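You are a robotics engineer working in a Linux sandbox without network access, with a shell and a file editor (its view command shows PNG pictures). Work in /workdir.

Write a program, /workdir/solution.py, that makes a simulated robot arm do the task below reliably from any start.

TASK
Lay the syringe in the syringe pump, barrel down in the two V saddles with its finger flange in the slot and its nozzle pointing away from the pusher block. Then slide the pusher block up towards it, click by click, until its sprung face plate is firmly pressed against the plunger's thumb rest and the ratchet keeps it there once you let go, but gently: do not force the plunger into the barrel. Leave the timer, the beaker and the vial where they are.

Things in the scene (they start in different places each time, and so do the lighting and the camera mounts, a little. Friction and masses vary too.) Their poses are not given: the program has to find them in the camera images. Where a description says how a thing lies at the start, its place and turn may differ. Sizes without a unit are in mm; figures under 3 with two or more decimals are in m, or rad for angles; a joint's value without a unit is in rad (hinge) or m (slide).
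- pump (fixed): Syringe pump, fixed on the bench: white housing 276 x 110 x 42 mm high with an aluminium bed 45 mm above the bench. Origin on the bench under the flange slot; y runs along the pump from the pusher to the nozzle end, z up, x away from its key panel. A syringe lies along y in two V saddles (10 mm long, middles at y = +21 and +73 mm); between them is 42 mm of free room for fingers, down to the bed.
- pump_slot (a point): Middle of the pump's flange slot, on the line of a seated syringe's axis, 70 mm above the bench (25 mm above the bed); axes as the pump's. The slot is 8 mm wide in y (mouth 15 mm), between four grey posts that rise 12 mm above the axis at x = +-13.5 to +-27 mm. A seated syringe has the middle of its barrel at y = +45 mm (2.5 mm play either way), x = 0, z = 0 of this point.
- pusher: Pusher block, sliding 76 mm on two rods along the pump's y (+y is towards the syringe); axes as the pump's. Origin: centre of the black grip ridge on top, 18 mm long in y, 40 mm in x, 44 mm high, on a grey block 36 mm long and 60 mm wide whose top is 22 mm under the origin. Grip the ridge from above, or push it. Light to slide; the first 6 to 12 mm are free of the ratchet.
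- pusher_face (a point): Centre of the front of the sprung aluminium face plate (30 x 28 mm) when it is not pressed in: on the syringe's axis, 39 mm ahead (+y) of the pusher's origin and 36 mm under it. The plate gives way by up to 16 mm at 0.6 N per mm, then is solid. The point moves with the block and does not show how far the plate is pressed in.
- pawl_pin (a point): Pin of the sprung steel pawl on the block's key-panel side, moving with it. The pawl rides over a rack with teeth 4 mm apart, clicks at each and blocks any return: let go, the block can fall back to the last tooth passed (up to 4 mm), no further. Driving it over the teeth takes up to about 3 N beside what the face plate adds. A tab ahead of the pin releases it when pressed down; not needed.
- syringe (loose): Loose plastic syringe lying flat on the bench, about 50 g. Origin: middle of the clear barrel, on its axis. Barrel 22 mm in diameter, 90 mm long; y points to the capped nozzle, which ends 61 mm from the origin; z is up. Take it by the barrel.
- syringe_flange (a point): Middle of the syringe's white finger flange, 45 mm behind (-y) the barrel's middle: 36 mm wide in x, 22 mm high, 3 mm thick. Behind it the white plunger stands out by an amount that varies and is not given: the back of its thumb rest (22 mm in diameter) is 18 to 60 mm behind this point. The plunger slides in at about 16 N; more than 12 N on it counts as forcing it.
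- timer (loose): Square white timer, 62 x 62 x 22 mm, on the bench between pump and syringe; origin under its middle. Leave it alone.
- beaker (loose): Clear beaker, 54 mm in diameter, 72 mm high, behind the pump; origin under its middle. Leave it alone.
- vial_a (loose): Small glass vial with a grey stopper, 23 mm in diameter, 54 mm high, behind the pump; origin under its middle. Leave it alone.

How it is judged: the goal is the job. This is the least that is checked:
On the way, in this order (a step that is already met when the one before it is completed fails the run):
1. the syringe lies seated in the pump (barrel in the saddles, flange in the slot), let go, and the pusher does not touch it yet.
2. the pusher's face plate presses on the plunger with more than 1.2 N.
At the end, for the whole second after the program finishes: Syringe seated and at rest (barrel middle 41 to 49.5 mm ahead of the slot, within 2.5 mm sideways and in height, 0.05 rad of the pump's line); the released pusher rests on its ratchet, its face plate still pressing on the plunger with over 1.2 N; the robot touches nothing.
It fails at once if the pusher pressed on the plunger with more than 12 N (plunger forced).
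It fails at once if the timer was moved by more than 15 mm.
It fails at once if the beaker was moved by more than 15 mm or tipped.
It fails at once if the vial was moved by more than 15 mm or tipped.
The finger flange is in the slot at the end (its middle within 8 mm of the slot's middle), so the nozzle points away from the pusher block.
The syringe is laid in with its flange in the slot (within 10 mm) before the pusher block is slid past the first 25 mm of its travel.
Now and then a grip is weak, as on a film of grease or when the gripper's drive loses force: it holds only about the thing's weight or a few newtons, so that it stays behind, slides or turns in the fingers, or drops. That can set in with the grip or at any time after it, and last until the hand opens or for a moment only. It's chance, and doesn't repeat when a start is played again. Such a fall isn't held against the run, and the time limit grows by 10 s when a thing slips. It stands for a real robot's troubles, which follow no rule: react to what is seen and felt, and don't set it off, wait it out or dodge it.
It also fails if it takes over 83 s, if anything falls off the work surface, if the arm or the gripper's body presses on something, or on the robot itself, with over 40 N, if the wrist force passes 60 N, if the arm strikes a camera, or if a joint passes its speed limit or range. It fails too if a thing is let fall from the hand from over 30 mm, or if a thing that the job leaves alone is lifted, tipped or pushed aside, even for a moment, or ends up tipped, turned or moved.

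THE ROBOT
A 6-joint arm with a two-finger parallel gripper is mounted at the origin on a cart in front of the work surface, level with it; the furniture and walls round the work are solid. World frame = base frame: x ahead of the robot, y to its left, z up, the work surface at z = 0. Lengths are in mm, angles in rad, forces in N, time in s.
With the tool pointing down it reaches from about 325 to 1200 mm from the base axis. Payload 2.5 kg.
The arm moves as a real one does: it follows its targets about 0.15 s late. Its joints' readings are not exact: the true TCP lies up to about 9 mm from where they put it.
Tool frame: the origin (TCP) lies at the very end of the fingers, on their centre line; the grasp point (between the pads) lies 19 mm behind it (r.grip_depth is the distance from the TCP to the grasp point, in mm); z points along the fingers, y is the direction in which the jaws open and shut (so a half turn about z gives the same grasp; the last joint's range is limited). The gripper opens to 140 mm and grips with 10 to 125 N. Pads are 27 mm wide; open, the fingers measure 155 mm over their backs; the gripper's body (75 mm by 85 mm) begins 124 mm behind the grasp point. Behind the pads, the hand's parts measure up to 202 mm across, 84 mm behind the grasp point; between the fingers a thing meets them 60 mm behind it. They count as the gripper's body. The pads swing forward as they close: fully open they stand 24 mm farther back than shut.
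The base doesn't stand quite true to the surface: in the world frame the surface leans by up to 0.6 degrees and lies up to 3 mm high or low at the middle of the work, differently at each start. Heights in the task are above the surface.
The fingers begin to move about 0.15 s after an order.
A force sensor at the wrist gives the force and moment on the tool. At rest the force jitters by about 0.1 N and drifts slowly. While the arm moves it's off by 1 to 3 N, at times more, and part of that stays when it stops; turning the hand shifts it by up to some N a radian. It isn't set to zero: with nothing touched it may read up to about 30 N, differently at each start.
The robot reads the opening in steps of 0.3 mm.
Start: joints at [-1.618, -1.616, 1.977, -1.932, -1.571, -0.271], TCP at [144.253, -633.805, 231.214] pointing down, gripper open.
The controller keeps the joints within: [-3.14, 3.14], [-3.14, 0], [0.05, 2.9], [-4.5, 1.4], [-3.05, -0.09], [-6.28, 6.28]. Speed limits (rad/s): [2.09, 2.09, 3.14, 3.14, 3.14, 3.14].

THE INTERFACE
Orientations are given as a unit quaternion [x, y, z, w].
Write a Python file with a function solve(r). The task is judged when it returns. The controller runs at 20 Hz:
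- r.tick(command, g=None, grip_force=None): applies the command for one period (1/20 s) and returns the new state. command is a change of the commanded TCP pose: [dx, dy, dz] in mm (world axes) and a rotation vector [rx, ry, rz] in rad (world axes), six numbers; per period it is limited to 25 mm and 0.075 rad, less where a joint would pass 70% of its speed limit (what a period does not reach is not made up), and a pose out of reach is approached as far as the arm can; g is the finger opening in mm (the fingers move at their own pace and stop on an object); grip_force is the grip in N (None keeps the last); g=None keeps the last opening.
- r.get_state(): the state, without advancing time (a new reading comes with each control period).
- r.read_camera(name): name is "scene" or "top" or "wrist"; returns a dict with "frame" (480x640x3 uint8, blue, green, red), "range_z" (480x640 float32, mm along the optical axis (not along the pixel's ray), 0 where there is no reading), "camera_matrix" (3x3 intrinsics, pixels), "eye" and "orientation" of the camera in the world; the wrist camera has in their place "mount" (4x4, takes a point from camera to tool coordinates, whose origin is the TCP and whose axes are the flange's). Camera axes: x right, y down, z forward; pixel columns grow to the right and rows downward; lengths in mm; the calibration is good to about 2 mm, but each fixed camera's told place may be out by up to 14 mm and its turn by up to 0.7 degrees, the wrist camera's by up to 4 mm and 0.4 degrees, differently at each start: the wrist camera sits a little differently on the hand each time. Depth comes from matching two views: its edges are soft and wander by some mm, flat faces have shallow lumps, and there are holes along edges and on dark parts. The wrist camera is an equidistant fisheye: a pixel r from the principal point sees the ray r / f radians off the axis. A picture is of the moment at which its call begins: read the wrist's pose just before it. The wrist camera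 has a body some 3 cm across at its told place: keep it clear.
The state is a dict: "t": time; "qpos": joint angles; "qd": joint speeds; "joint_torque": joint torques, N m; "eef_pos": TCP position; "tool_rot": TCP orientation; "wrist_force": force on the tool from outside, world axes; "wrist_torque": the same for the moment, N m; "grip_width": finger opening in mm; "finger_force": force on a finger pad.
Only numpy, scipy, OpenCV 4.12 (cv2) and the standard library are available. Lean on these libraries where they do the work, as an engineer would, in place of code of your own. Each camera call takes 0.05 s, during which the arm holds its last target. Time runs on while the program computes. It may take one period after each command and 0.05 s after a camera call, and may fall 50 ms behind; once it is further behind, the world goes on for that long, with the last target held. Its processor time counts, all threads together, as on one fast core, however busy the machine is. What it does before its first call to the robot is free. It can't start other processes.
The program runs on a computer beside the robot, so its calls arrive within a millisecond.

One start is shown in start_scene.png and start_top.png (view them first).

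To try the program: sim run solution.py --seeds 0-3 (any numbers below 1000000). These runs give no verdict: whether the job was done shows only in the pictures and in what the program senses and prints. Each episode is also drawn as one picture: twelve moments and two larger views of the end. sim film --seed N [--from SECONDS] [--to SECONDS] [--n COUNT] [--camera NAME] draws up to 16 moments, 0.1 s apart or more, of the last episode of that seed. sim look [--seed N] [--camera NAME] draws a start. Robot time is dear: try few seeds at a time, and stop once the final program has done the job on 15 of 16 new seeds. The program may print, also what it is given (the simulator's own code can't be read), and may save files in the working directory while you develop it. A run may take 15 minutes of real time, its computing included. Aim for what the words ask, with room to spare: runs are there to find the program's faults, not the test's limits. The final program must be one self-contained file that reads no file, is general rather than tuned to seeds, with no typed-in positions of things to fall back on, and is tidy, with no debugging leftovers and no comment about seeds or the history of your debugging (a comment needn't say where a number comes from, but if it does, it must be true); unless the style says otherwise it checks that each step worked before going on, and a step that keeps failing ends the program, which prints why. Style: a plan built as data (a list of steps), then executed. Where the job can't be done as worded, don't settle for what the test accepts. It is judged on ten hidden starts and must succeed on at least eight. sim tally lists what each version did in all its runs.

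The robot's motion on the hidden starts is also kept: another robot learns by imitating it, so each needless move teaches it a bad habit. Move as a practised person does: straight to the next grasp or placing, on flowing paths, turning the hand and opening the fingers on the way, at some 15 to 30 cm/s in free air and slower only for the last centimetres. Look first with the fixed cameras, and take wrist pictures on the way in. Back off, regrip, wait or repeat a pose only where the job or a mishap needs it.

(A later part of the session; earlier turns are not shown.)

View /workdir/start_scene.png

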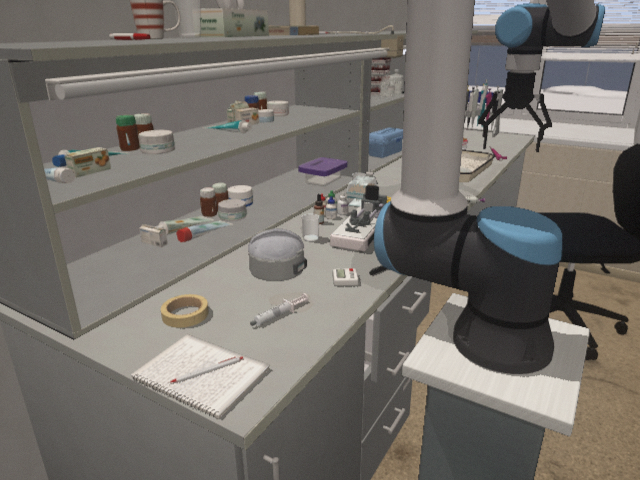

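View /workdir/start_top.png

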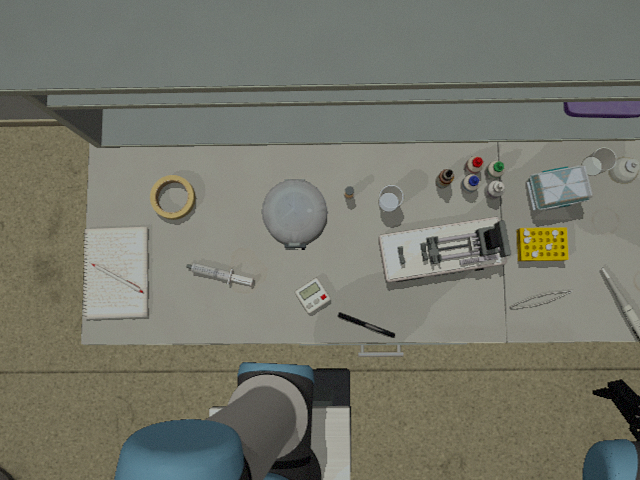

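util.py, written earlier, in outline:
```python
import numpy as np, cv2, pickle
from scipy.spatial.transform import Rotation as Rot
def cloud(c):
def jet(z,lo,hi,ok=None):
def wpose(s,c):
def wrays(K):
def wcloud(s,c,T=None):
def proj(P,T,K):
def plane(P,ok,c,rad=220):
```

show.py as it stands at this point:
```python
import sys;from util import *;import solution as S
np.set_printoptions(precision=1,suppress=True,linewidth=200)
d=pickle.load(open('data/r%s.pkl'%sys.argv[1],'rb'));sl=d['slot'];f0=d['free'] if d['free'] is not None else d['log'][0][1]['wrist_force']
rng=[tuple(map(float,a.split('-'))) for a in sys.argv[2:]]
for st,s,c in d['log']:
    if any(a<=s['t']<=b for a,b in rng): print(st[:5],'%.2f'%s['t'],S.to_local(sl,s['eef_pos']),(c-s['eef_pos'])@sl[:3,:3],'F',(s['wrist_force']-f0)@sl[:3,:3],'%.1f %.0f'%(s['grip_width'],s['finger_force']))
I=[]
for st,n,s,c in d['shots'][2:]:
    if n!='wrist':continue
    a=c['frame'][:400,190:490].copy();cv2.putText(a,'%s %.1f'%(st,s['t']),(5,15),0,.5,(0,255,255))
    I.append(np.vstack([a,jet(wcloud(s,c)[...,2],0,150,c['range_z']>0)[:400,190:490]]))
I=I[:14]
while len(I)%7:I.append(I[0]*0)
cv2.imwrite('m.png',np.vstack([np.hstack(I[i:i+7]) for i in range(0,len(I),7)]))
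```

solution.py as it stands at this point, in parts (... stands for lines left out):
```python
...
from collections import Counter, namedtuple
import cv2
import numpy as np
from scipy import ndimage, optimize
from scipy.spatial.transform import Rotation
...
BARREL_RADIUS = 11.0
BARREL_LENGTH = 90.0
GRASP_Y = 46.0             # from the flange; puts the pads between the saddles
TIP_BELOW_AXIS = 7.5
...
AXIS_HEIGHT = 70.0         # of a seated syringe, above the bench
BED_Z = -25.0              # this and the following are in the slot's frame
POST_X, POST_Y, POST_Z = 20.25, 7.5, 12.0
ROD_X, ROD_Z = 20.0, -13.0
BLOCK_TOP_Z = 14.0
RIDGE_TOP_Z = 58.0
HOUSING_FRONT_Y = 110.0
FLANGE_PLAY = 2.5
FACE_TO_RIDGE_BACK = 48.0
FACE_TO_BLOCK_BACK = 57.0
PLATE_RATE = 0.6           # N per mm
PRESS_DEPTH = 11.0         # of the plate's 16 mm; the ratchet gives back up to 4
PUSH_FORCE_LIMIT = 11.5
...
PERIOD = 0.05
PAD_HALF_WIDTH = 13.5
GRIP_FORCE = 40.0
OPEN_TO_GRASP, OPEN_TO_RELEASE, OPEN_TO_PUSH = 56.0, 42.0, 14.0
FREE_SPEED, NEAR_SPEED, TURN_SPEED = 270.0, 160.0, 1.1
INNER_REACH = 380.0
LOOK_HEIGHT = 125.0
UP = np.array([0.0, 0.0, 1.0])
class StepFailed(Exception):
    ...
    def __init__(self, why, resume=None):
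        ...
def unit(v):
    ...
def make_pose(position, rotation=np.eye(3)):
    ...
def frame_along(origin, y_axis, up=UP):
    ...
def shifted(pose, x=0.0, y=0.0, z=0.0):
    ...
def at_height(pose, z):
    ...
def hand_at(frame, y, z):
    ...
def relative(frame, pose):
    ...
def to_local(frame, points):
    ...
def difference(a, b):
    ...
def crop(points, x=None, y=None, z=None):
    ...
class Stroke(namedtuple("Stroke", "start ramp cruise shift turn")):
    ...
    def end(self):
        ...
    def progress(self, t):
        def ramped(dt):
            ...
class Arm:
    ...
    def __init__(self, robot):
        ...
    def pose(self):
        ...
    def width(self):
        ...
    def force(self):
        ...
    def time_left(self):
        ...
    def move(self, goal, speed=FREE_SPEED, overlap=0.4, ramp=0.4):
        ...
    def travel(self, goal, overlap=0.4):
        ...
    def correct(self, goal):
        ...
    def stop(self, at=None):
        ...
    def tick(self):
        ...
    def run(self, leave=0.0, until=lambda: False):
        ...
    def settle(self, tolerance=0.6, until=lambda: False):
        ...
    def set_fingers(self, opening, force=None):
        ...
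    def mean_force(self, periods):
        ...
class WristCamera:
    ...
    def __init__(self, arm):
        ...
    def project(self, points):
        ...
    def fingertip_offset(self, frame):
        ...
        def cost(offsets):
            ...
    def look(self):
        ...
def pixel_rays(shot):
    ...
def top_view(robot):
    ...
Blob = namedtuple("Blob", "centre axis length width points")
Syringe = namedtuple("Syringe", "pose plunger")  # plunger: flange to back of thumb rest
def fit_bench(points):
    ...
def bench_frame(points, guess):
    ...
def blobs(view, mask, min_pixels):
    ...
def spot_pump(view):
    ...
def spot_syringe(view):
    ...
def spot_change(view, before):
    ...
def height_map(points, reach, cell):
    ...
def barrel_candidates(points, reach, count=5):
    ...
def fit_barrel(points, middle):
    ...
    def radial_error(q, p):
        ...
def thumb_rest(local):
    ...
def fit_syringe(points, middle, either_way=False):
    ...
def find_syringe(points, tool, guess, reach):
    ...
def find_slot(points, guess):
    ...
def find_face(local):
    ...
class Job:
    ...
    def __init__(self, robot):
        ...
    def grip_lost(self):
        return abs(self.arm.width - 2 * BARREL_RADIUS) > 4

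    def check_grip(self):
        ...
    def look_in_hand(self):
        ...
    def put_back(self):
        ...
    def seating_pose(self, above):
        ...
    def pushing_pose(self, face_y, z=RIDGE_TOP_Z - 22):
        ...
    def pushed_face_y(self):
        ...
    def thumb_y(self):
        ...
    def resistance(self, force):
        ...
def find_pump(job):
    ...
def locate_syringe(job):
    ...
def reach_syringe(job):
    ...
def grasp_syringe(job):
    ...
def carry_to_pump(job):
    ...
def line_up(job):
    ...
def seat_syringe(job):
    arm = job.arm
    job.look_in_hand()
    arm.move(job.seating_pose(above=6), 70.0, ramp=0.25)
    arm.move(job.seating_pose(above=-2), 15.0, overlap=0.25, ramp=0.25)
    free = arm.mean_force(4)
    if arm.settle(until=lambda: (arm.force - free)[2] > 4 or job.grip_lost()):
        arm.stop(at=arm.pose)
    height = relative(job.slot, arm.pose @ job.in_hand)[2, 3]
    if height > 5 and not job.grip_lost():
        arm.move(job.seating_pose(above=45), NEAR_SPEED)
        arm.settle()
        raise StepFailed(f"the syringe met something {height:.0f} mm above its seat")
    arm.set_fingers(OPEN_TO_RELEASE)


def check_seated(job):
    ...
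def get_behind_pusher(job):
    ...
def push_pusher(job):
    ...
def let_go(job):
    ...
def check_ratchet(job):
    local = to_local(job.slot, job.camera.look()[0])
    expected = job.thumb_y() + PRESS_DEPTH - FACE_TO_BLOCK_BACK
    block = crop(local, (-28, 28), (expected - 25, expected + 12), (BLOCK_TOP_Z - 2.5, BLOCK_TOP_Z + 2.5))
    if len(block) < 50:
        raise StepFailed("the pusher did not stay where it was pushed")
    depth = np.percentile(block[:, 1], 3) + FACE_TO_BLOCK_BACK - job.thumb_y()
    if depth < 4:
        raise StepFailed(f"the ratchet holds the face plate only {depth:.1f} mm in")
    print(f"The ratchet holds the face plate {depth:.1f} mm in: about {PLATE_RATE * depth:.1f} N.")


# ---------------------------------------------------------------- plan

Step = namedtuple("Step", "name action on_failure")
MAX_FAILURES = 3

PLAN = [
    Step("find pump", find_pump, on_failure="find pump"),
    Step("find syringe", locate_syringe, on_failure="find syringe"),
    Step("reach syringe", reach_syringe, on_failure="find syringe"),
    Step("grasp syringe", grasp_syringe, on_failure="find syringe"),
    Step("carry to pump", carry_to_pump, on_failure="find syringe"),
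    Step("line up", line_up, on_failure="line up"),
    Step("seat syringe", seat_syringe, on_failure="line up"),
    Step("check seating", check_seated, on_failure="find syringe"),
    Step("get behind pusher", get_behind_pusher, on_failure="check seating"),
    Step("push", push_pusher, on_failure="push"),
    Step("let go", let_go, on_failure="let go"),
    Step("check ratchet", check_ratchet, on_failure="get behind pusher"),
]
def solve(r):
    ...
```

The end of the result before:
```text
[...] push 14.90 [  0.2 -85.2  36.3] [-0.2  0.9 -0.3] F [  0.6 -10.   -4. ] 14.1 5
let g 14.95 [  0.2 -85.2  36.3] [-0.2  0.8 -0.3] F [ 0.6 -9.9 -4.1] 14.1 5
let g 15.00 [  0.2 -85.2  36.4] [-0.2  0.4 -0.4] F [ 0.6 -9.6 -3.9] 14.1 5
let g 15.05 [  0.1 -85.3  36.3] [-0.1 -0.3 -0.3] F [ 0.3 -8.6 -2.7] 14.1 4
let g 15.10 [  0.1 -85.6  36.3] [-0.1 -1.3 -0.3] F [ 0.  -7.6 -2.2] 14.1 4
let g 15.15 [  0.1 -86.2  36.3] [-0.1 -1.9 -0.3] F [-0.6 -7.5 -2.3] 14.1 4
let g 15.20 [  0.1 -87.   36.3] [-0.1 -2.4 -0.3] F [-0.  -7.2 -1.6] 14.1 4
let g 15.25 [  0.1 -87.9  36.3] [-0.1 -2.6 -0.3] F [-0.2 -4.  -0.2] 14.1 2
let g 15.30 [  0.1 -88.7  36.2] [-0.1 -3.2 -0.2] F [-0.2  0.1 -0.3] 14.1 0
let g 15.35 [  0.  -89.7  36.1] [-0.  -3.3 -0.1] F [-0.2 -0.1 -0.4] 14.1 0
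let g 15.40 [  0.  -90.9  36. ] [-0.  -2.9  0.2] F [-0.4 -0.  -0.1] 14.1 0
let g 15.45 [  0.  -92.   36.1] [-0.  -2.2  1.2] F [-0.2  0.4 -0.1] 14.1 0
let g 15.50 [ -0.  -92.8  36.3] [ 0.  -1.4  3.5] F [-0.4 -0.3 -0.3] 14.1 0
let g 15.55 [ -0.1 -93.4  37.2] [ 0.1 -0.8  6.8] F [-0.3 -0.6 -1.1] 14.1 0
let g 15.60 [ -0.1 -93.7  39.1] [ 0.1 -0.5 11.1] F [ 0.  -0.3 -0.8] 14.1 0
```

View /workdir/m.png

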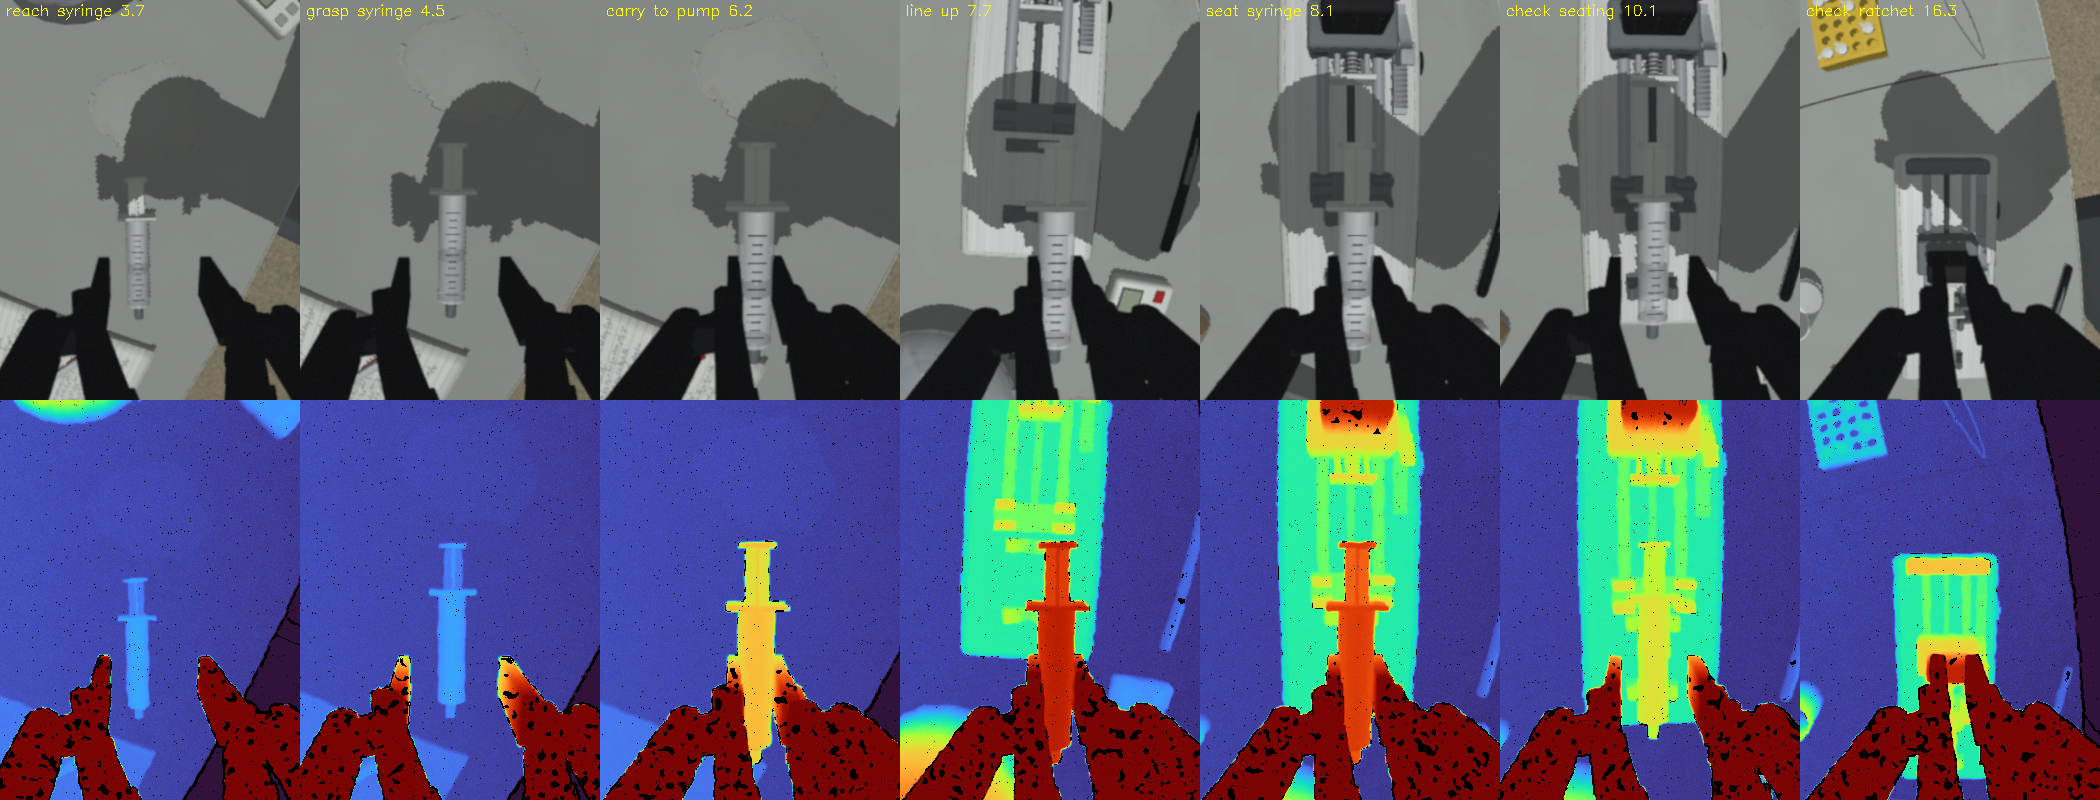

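```bash
cd /workdir; python3 - <<'E'
s=open('solution.py').read()
s=s.replace("return abs(self.arm.width - 2 * BARREL_RADIUS) > 4","return not -7 < self.arm.width - 2 * BARREL_RADIUS < 4")
s=s.replace("""above=-2), 15.0, overlap=0.25, ramp=0.25)
    free = arm.mean_force(4)
    if arm.settle(until""","""above=0.4), 15.0, overlap=0.25, ramp=0.25)
    free = arm.mean_force(4)
    if arm.settle(until""")
open('solution.py','w').write(s)
E
cat > front.txt <<'E'
_s2=_solve
def _solve(p):
    _s2(p);j=_J[0];p.step='front';j.arm.opening=60
    j.arm.move(hand_at(j.slot,45,90));j.arm.move(hand_at(j.slot,45,35));j.arm.settle()
    for i in range(2):
        L=to_local(j.slot,j.camera.look()[0])
        b=crop(L,(-27,27),(-100,-13),(12.5,16));b=b[abs(b[:,0])>19]
        f=crop(L,(-13,13),(-100,-13),(12.5,16));f=f[abs(f[:,0])>7]
        fl=crop(L,(-11,11),(-8,8),(9,14));fl=fl[abs(fl[:,0])>8]
        bf,ff=np.percentile(b[:,1],98),np.percentile(f[:,1],98)
        print('FRONT block %.1f face %.1f flange %.1f -> depth %.1f'%(bf,ff,np.median(fl[:,1]),21-(ff-bf)))
E
cat solution.py wrap.txt front.txt > dev.py; sim run dev.py --seeds 2-5
cat > ramp.py <<'E'
import glob,sys;from util import *;import solution as S
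from scipy.optimize import least_squares
fs=sorted(glob.glob('data/r*.pkl'),key=__import__('os').path.getmtime)[-int(sys.argv[1]):]
im=np.full((len(fs)*220,1400,3),255,np.uint8)
for i,f in enumerate(fs):
    d=pickle.load(open(f,'rb'));sl=d['slot']
    if d['free'] is None: continue
    g=lambda n:np.array([(S.to_local(sl,s['eef_pos'])[1]+61.5-2.5+d['syr'][1],(d['free']-s['wrist_force'])@sl[:3,1]) for st,s,c in d['log'] if st==n])
    for x in range(-60,20,4): cv2.line(im,(1100+x*16,i*220),(1100+x*16,i*220+200),(200,200,200) if x else (0,0,0))
    for y in range(0,13,2): cv2.line(im,(0,i*220+200-y*15),(1400,i*220+200-y*15),(200,200,200))
    for n,c in(('push',(200,0,0)),('let go',(0,0,200))):
        a=g(n)
        if len(a): cv2.polylines(im,[np.c_[1100+a[:,0]*16,i*220+200-a[:,1]*15].astype(np.int32)],False,c,2)
    cv2.putText(im,f,(5,i*220+40),0,.6,(0,0,0))
cv2.imwrite('m2.png',im)
E
python3 ramp.py 6
```

View /workdir/m2.png

```text
seed 2: ran (19.15 s)
  peaks (forces smoothed over 0.04 s; joint_speed as a share of its limit): {'wrist_N': 9.59, 'joint_speed': 0.36}
  printed:
    The ratchet holds the face plate 8.9 mm in: about 5.3 N.
    Done: the syringe is seated and the pusher presses on its plunger.
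    FRONT block -58.6 face -47.1 flange 2.2 -> depth 9.4
    FRONT block -58.3 face -46.6 flange 2.4 -> depth 9.3
    47169 find 0.1 | find 0.1 | reach 0.1 | grasp 3.7 | hand[-0.  46.  -7.3] pitch -0.000 | carry 5.5 | hand[ 0.1 46.2 -6.7] pitch -0.001 | line 7.8 | seat 8.3 | hand[ 0.1 45.7 -4.4] pitch -0.081 | at[-0.  -0.   0.4] | check 9.7 | get 10.2 | push 11.9 | L 48.1 face -76.4 depth 10.1 F 9.0 max 9.1 | let 14.8 | check 16.1
seed 3: ran (19.65 s)
  peaks (forces smoothed over 0.04 s; joint_speed as a share of its limit): {'wrist_N': 9.94, 'joint_speed': 0.36}
  printed:
    The ratchet holds the face plate 6.2 mm in: about 3.7 N.
    Done: the syringe is seated and the pusher presses on its plunger.
    FRONT block -43.4 face -27.7 flange 1.7 -> depth 5.4
    FRONT block -43.3 face -27.9 flange 2.2 -> depth 5.5
    80137 find 0.1 | find 0.1 | reach 0.1 | grasp 3.8 | hand[-0.  46.1 -7.3] pitch -0.000 | carry 5.6 | hand[-0.1 46.8 -6.6] pitch 0.007 | line 7.9 | seat 8.3 | hand[ 0.1 46.9 -6.6] pitch 0.006 | at[-0.   0.   0.4] | check 9.7 | get 10.2 | push 12.0 | L 29.2 face -79.5 depth 10.2 F 9.3 max 9.4 | let 15.3 | check 16.8
seed 4: ran (18.85 s)
  peaks (forces smoothed over 0.04 s; joint_speed as a share of its limit): {'wrist_N': 11.65, 'joint_speed': 0.36}
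  printed:
    The ratchet holds the face plate 6.4 mm in: about 3.8 N.
    Done: the syringe is seated and the pusher presses on its plunger.
    FRONT block -34.9 face -23.0 flange 1.5 -> depth 9.1
    FRONT block -35.5 face -22.4 flange 1.1 -> depth 7.8
    45428 find 0.1 | find 0.1 | reach 0.1 | grasp 3.4 | hand[-0.  46.  -7.3] pitch -0.000 | carry 5.2 | hand[-0.1 45.7 -6.7] pitch -0.000 | line 7.0 | seat 7.4 | hand[-0.1 45.6 -6.6] pitch -0.004 | at[-0.  -0.   0.4] | check 8.8 | get 9.3 | push 11.1 | L 22.0 face -76.9 depth 10.0 F 10.1 max 10.5 | let 14.6 | check 15.9
seed 5: ran (17.7 s)
  peaks (forces smoothed over 0.04 s; joint_speed as a share of its limit): {'wrist_N': 10.62, 'joint_speed': 0.33}
  printed:
    The ratchet holds the face plate 6.8 mm in: about 4.1 N.
    Done: the syringe is seated and the pusher presses on its plunger.
    FRONT block -70.7 face -56.3 flange 1.9 -> depth 6.7
    FRONT block -70.5 face -56.5 flange 2.1 -> depth 7.0
    67942 find 0.1 | find 0.1 | reach 0.1 | grasp 3.2 | hand[-0.  46.1 -7.3] pitch -0.000 | carry 5.0 | hand[ 0.1 46.2 -6.8] pitch -0.006 | line 6.7 | seat 7.1 | hand[ 0.2 46.2 -6.7] pitch -0.002 | at[-0.   0.   0.4] | check 8.5 | get 9.1 | push 10.8 | L 57.3 face -74.1 depth 10.1 F 9.2 max 9.3 | let 13.3 | check 14.7
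seed 2 drawn, picture: /workdir/pics/film_13_2.png
seed 3 drawn, picture: /workdir/pics/film_13_3.png
seed 4 drawn, picture: /workdir/pics/film_13_4.png
seed 5 drawn, picture: /workdir/pics/film_13_5.png
4 run
```

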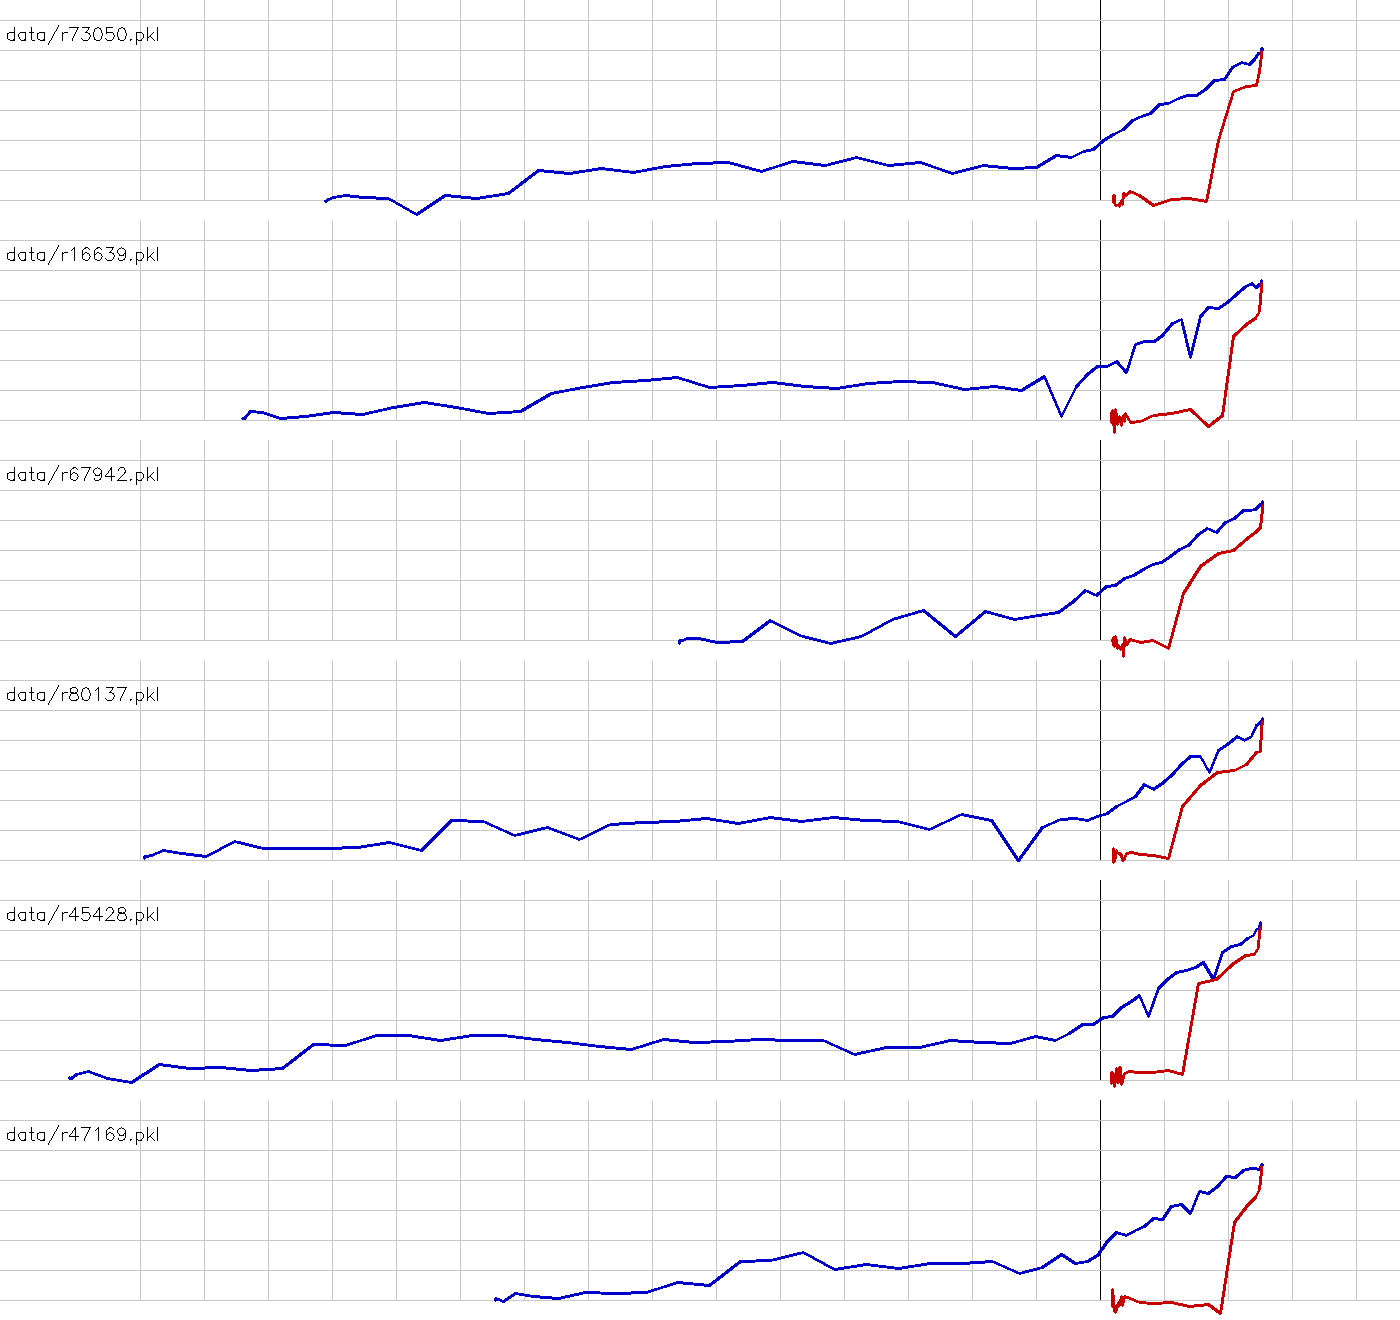

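```bash
cd /workdir; python3 show.py 47169 5.3-9.8 | awk 'NR%2==0'; cp m.png m2.png
cat > drop.txt <<'E'
def fault(s,c,g,f):
    st=s.r.get_state();j=_J[0]
    if 't' not in s.mem and s.step in('carry to pump','line up','seat syringe') and (WHEN): s.mem['t']=st['t'];print('DROP at',st['t'])
    if 't' in s.mem and st['t']-s.mem['t']<0.2: g=24.5
    return c,g,f
E
t(){ (cat solution.py wrap.txt; sed "s/WHEN/$2/" drop.txt) > dev.py; sim run dev.py --seeds $1; }
t 6 "True"; t 7 "st['t']-s.t0>0.7"; t 8 "to_local(j.slot,st['eef_pos'])[1]<150";  t 9 "s.step=='line up' and st['t']-s.t0>0.15"
```

```text
grasp 5.35 [-195.9  517.3  -63.4] [ 0.  0. -0.] F [-1.2 -1.   6.2] 21.2 7
grasp 5.45 [-195.6  517.3  -63.1] [-0.3 -0.  -0.3] F [-1.2 -0.5  5.2] 19.5 39
carry 5.55 [-195.6  517.3  -63.2] [-0.3 -0.  -0. ] F [-1.3 -0.6  5.1] 19.5 39
carry 5.65 [-195.9  517.3  -62.9] [-0.  -0.   4.1] F [-0.5  0.2 -1.5] 19.5 39
carry 5.75 [-196.2  517.2  -59.6] [ 0.4  0.1 14.4] F [-0.2 -0.3 -2.3] 19.5 39
carry 5.85 [-196.2  517.1  -49.1] [ 0.6 -0.  26.4] F [-0.4 -0.4 -2.4] 19.5 39
carry 5.95 [-195.7  516.8  -30.3] [ 2.  -3.8 34.4] F [-0.8  0.4 -2.6] 19.5 39
carry 6.05 [-193.8  513.7   -5.9] [  5.5 -13.1  36.1] F [-1.9  1.3 -0.1] 19.5 39
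carry 6.20 [-186.4  498.5   29.8] [  7.  -18.7  20.4] F [0.7 0.9 0.9] 19.5 39
carry 6.30 [-180.9  484.6   44.3] [ 12.  -29.4  16.2] F [-0.2  1.1 -0.8] 19.5 39
carry 6.40 [-171.7  463.7   55.7] [ 13.5 -33.3   7.1] F [-0.9  0.   0.1] 19.5 39
carry 6.50 [-161.5  439.8   61. ] [ 13.8 -34.4   1.8] F [-0.3 -0.3  0.1] 19.5 39
carry 6.60 [-151.2  415.2   62.4] [ 14.1 -34.6   0.3] F [-0.7 -1.1 -1.1] 19.5 39
carry 6.70 [-140.7  390.4   62.6] [ 14.2 -34.7   0.1] F [ 0.2  0.7 -1.7] 19.5 39
carry 6.80 [-130.2  365.6   62.7] [ 14.3 -34.7  -0. ] F [ 1.   0.8 -1.1] 19.5 39
carry 6.90 [-119.6  340.8   62.7] [ 14.3 -34.7  -0.1] F [-0.7 -0.2 -0.7] 19.5 39
carry 7.00 [-109.1  316.    62.7] [ 14.3 -34.7  -0.1] F [ 0.4 -0.2 -0.9] 19.5 39
carry 7.10 [-98.5 291.2  62.6] [ 14.3 -34.7  -0.1] F [-0.3  0.4 -0.5] 19.5 39
carry 7.20 [-88.  266.3  62.5] [ 14.3 -34.7  -0.1] F [-0.3 -0.1 -1.1] 19.5 39
carry 7.30 [-77.4 241.5  62.5] [ 14.3 -34.8  -0.1] F [ 0.2  0.  -0.3] 19.5 39
carry 7.40 [-66.8 216.6  62.5] [ 14.3 -34.8  -0.2] F [-0.7  0.1 -0.9] 19.5 39
carry 7.50 [-56.3 191.8  62.4] [ 14.4 -34.7  -0.2] F [ 0.2  0.1 -1.2] 19.5 39
carry 7.60 [-45.7 166.9  62.4] [ 14.4 -34.7  -0.2] F [ 0.1 -0.2 -0.4] 19.5 39
carry 7.70 [-35.2 142.1  62.3] [ 14.4 -34.7  -0.2] F [-0.1  0.5 -1.3] 19.5 39
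carry 7.80 [-24.6 117.2  62.3] [ 14.1 -33.9  -0.2] F [-0.8 -0.2 -0.4] 19.5 39
line  7.95 [-10.6  84.1  62.2] [  7.8 -19.1  -0.9] F [-0.2 -2.  -0.8] 19.5 39
line  8.05 [-5.  70.2 61. ] [  5.4 -17.1 -10.6] F [-0.1  0.4  0.9] 20.0 31
line  8.15 [-0.8 58.1 53.5] [  1.2 -10.4 -18.4] F [ 0.7 -1.5  0.4] 18.9 45
line  8.25 [ 0.1 50.6 40.9] [ -0.1  -4.3 -11.6] F [-0.  -0.4 -1.5] 18.9 45
seat  8.40 [-0.3 47.  30.7] [ 0.3 -0.7 -1.6] F [-0.   0.  -1.4] 18.9 45
seat  8.50 [-0.1 46.5 29.4] [ 0.1 -0.3 -2.7] F [ 0.2 -0.4 -0.9] 18.9 45
seat  8.60 [ 0.1 46.1 27.3] [-0.  -0.  -6.7] F [ 0.1 -0.4 -0.7] 18.9 45
seat  8.70 [ 0.1 46.  22.5] [-0.1 -0.  -8.9] F [-0.2 -0.3 -0.8] 18.9 45
seat  8.80 [ 0.1 45.9 16. ] [ 0.  -0.1 -9.3] F [ 0.2 -0.3 -0.2] 18.9 45
seat  8.90 [ 0.1 45.8  9.4] [ 0.1 -0.1 -7.6] F [ 0.1  0.4 -1.1] 18.9 45
seat  9.00 [-0.  45.9  3.9] [ 0.2 -0.2 -4.2] F [-0.7  0.2 -1.1] 18.9 45
seat  9.10 [-0.  45.8  0.7] [ 0.2 -0.2 -2.6] F [-0.3  0.4 -0.9] 18.9 45
seat  9.20 [ 0.  45.8 -1.2] [ 0.1 -0.1 -2. ] F [-0.3 -0.  -1.3] 18.9 45
seat  9.30 [ 0.  45.7 -2.7] [ 0.1 -0.1 -1.3] F [-0.2 -0.2 -1.1] 18.9 45
seat  9.40 [ 0.  45.7 -3.6] [ 0.1 -0.  -0.4] F [-0.4  0.2 -0.8] 18.9 45
seat  9.50 [ 0.1 45.7 -3.9] [ 0.1 -0.  -0.1] F [-0.3 -0.  -0.8] 18.9 45
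seat  9.60 [ 0.1 45.7 -4. ] [ 0.1 -0.   0. ] F [-0.4 -0.3 -0.1] 28.7 0
check 9.70 [ 0.1 45.6 -4. ] [0.  0.  0.1] F [-0.5 -0.1  0. ] 42.0 0
check 9.80 [ 0.  45.7 -3.8] [0.1 0.  3.2] F [-0.4 -0.2 -0.4] 42.0 0
seed 6: ran (22.8 s)
  peaks (forces smoothed over 0.04 s; joint_speed as a share of its limit): {'wrist_N': 10.63, 'joint_speed': 0.36}
  printed:
    DROP at 5.55
    Step 'carry to pump' failed: the syringe slipped out of the fingers.
    The ratchet holds the face plate 7.6 mm in: about 4.5 N.
    Done: the syringe is seated and the pusher presses on its plunger.
    60394 find 0.1 | find 0.1 | reach 0.1 | grasp 3.8 | hand[-0.  46.1 -7.3] pitch -0.000 | carry 5.5 | hand[-0.  46.1 -7.3] pitch -0.000 | find 6.0 | reach 6.0 | grasp 7.8 | hand[-0.  46.1 -7.3] pitch -0.000 | carry 10.4 | hand[-0.1 45.4 -5.6] pitch -0.070 | line 12.7 | seat 13.1 | hand[-0.  45.4 -5.5] pitch -0.069 | at[0.  0.  0.4] | check 14.4 | get 15.0 | push 16.8 | L 30.9 face -79.8 depth 10.1 F 9.2 max 9.3 | let 20.1 | check 21.4
seed 6 drawn, picture: /workdir/pics/film_14_6.png
1 run
seed 7: ran (21.75 s)
  peaks (forces smoothed over 0.04 s; joint_speed as a share of its limit): {'wrist_N': 10.94, 'joint_speed': 0.36}
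  printed:
    DROP at 6.25
    Step 'line up' failed: the syringe slipped out of the fingers.
    The ratchet holds the face plate 7.1 mm in: about 4.3 N.
    Done: the syringe is seated and the pusher presses on its plunger.
    35057 find 0.1 | find 0.1 | reach 0.1 | grasp 3.8 | hand[-0.  46.  -7.3] pitch -0.000 | carry 5.5 | hand[-0.2 46.7 -7. ] pitch -0.002 | line 6.7 | find 6.7 | reach 6.7 | grasp 7.8 | hand[-0.  46.  -7.3] pitch -0.000 | carry 9.7 | hand[-0.  46.5 -6.8] pitch -0.001 | line 11.6 | seat 11.9 | hand[-0.  46.7 -6.8] pitch -0.002 | at[-0.   0.   0.4] | check 13.3 | get 13.8 | push 15.6 | L 26.3 face -77.7 depth 10.1 F 9.7 max 9.7 | let 19.0 | check 20.4
seed 7 drawn, picture: /workdir/pics/film_15_7.png
1 run
seed 8: stopped at 10.06 s: the arm or the gripper's body pressed on something with over 40 N (arm wrist2 on bench_rack_c0) (10.06 s)
  peaks (forces smoothed over 0.04 s; joint_speed as a share of its limit): {'wrist_N': 12.94, 'joint_speed': 0.36}
  printed:
    DROP at 7.55
    Step 'line up' failed: the wrist camera does not show the pump's slot.
    Step 'line up' failed: the syringe slipped out of the fingers.
    92337 find 0.1 | find 0.1 | reach 0.1 | grasp 3.6 | hand[-0.  46.1 -7.3] pitch -0.000 | carry 5.5 | hand[-0.2 46.3 -6.6] pitch -0.003 | line 7.7 | line 8.7 | find 8.7 | reach 8.8
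seed 8 drawn, picture: /workdir/pics/film_16_8.png
1 run
seed 9: ran (19.97 s, 0.22 s of it while the program computed)
  peaks (forces smoothed over 0.04 s; joint_speed as a share of its limit): {'wrist_N': 13.63, 'joint_speed': 0.34}
  printed:
    DROP at 7.9
    Step 'line up' failed: the wrist camera does not show the pump's slot.
    Step 'line up' failed: the syringe slipped out of the fingers.
    Step 'reach syringe' failed: the wrist camera shows no syringe lying flat.
    Step 'grasp syringe' failed: the fingers closed to 35 mm, not on the barrel.
    Step 'reach syringe' failed: the wrist camera shows no syringe lying flat.
    Step 'grasp syringe' failed: the fingers closed to 35 mm, not on the barrel.
    Step 'reach syringe' failed: the wrist camera shows no syringe lying flat.
    Step 'reach syringe' failed: the wrist camera shows no syringe lying flat.
    Giving up: step 'reach syringe' keeps failing.
    5227 find 0.1 | find 0.1 | reach 0.1 | grasp 3.9 | hand[-0.  45.9 -7.3] pitch -0.000 | carry 5.7 | hand[-0.1 46.  -6.8] pitch -0.000 | line 7.8 | line 8.8 | find 8.8 | reach 8.8 | find 10.0 | reach 10.0 | grasp 10.7 | hand[-0.1 45.8 -6.8] pitch -0.004 | find 12.6 | reach 12.6 | find 13.9 | reach 14.0 | grasp 14.7 | hand[-0.1 45.8 -6.8] pitch -0.004 | find 16.5 | reach 16.6 | find 17.8 | reach 17.9
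seed 9 drawn, picture: /workdir/pics/film_17_9.png
1 run
```

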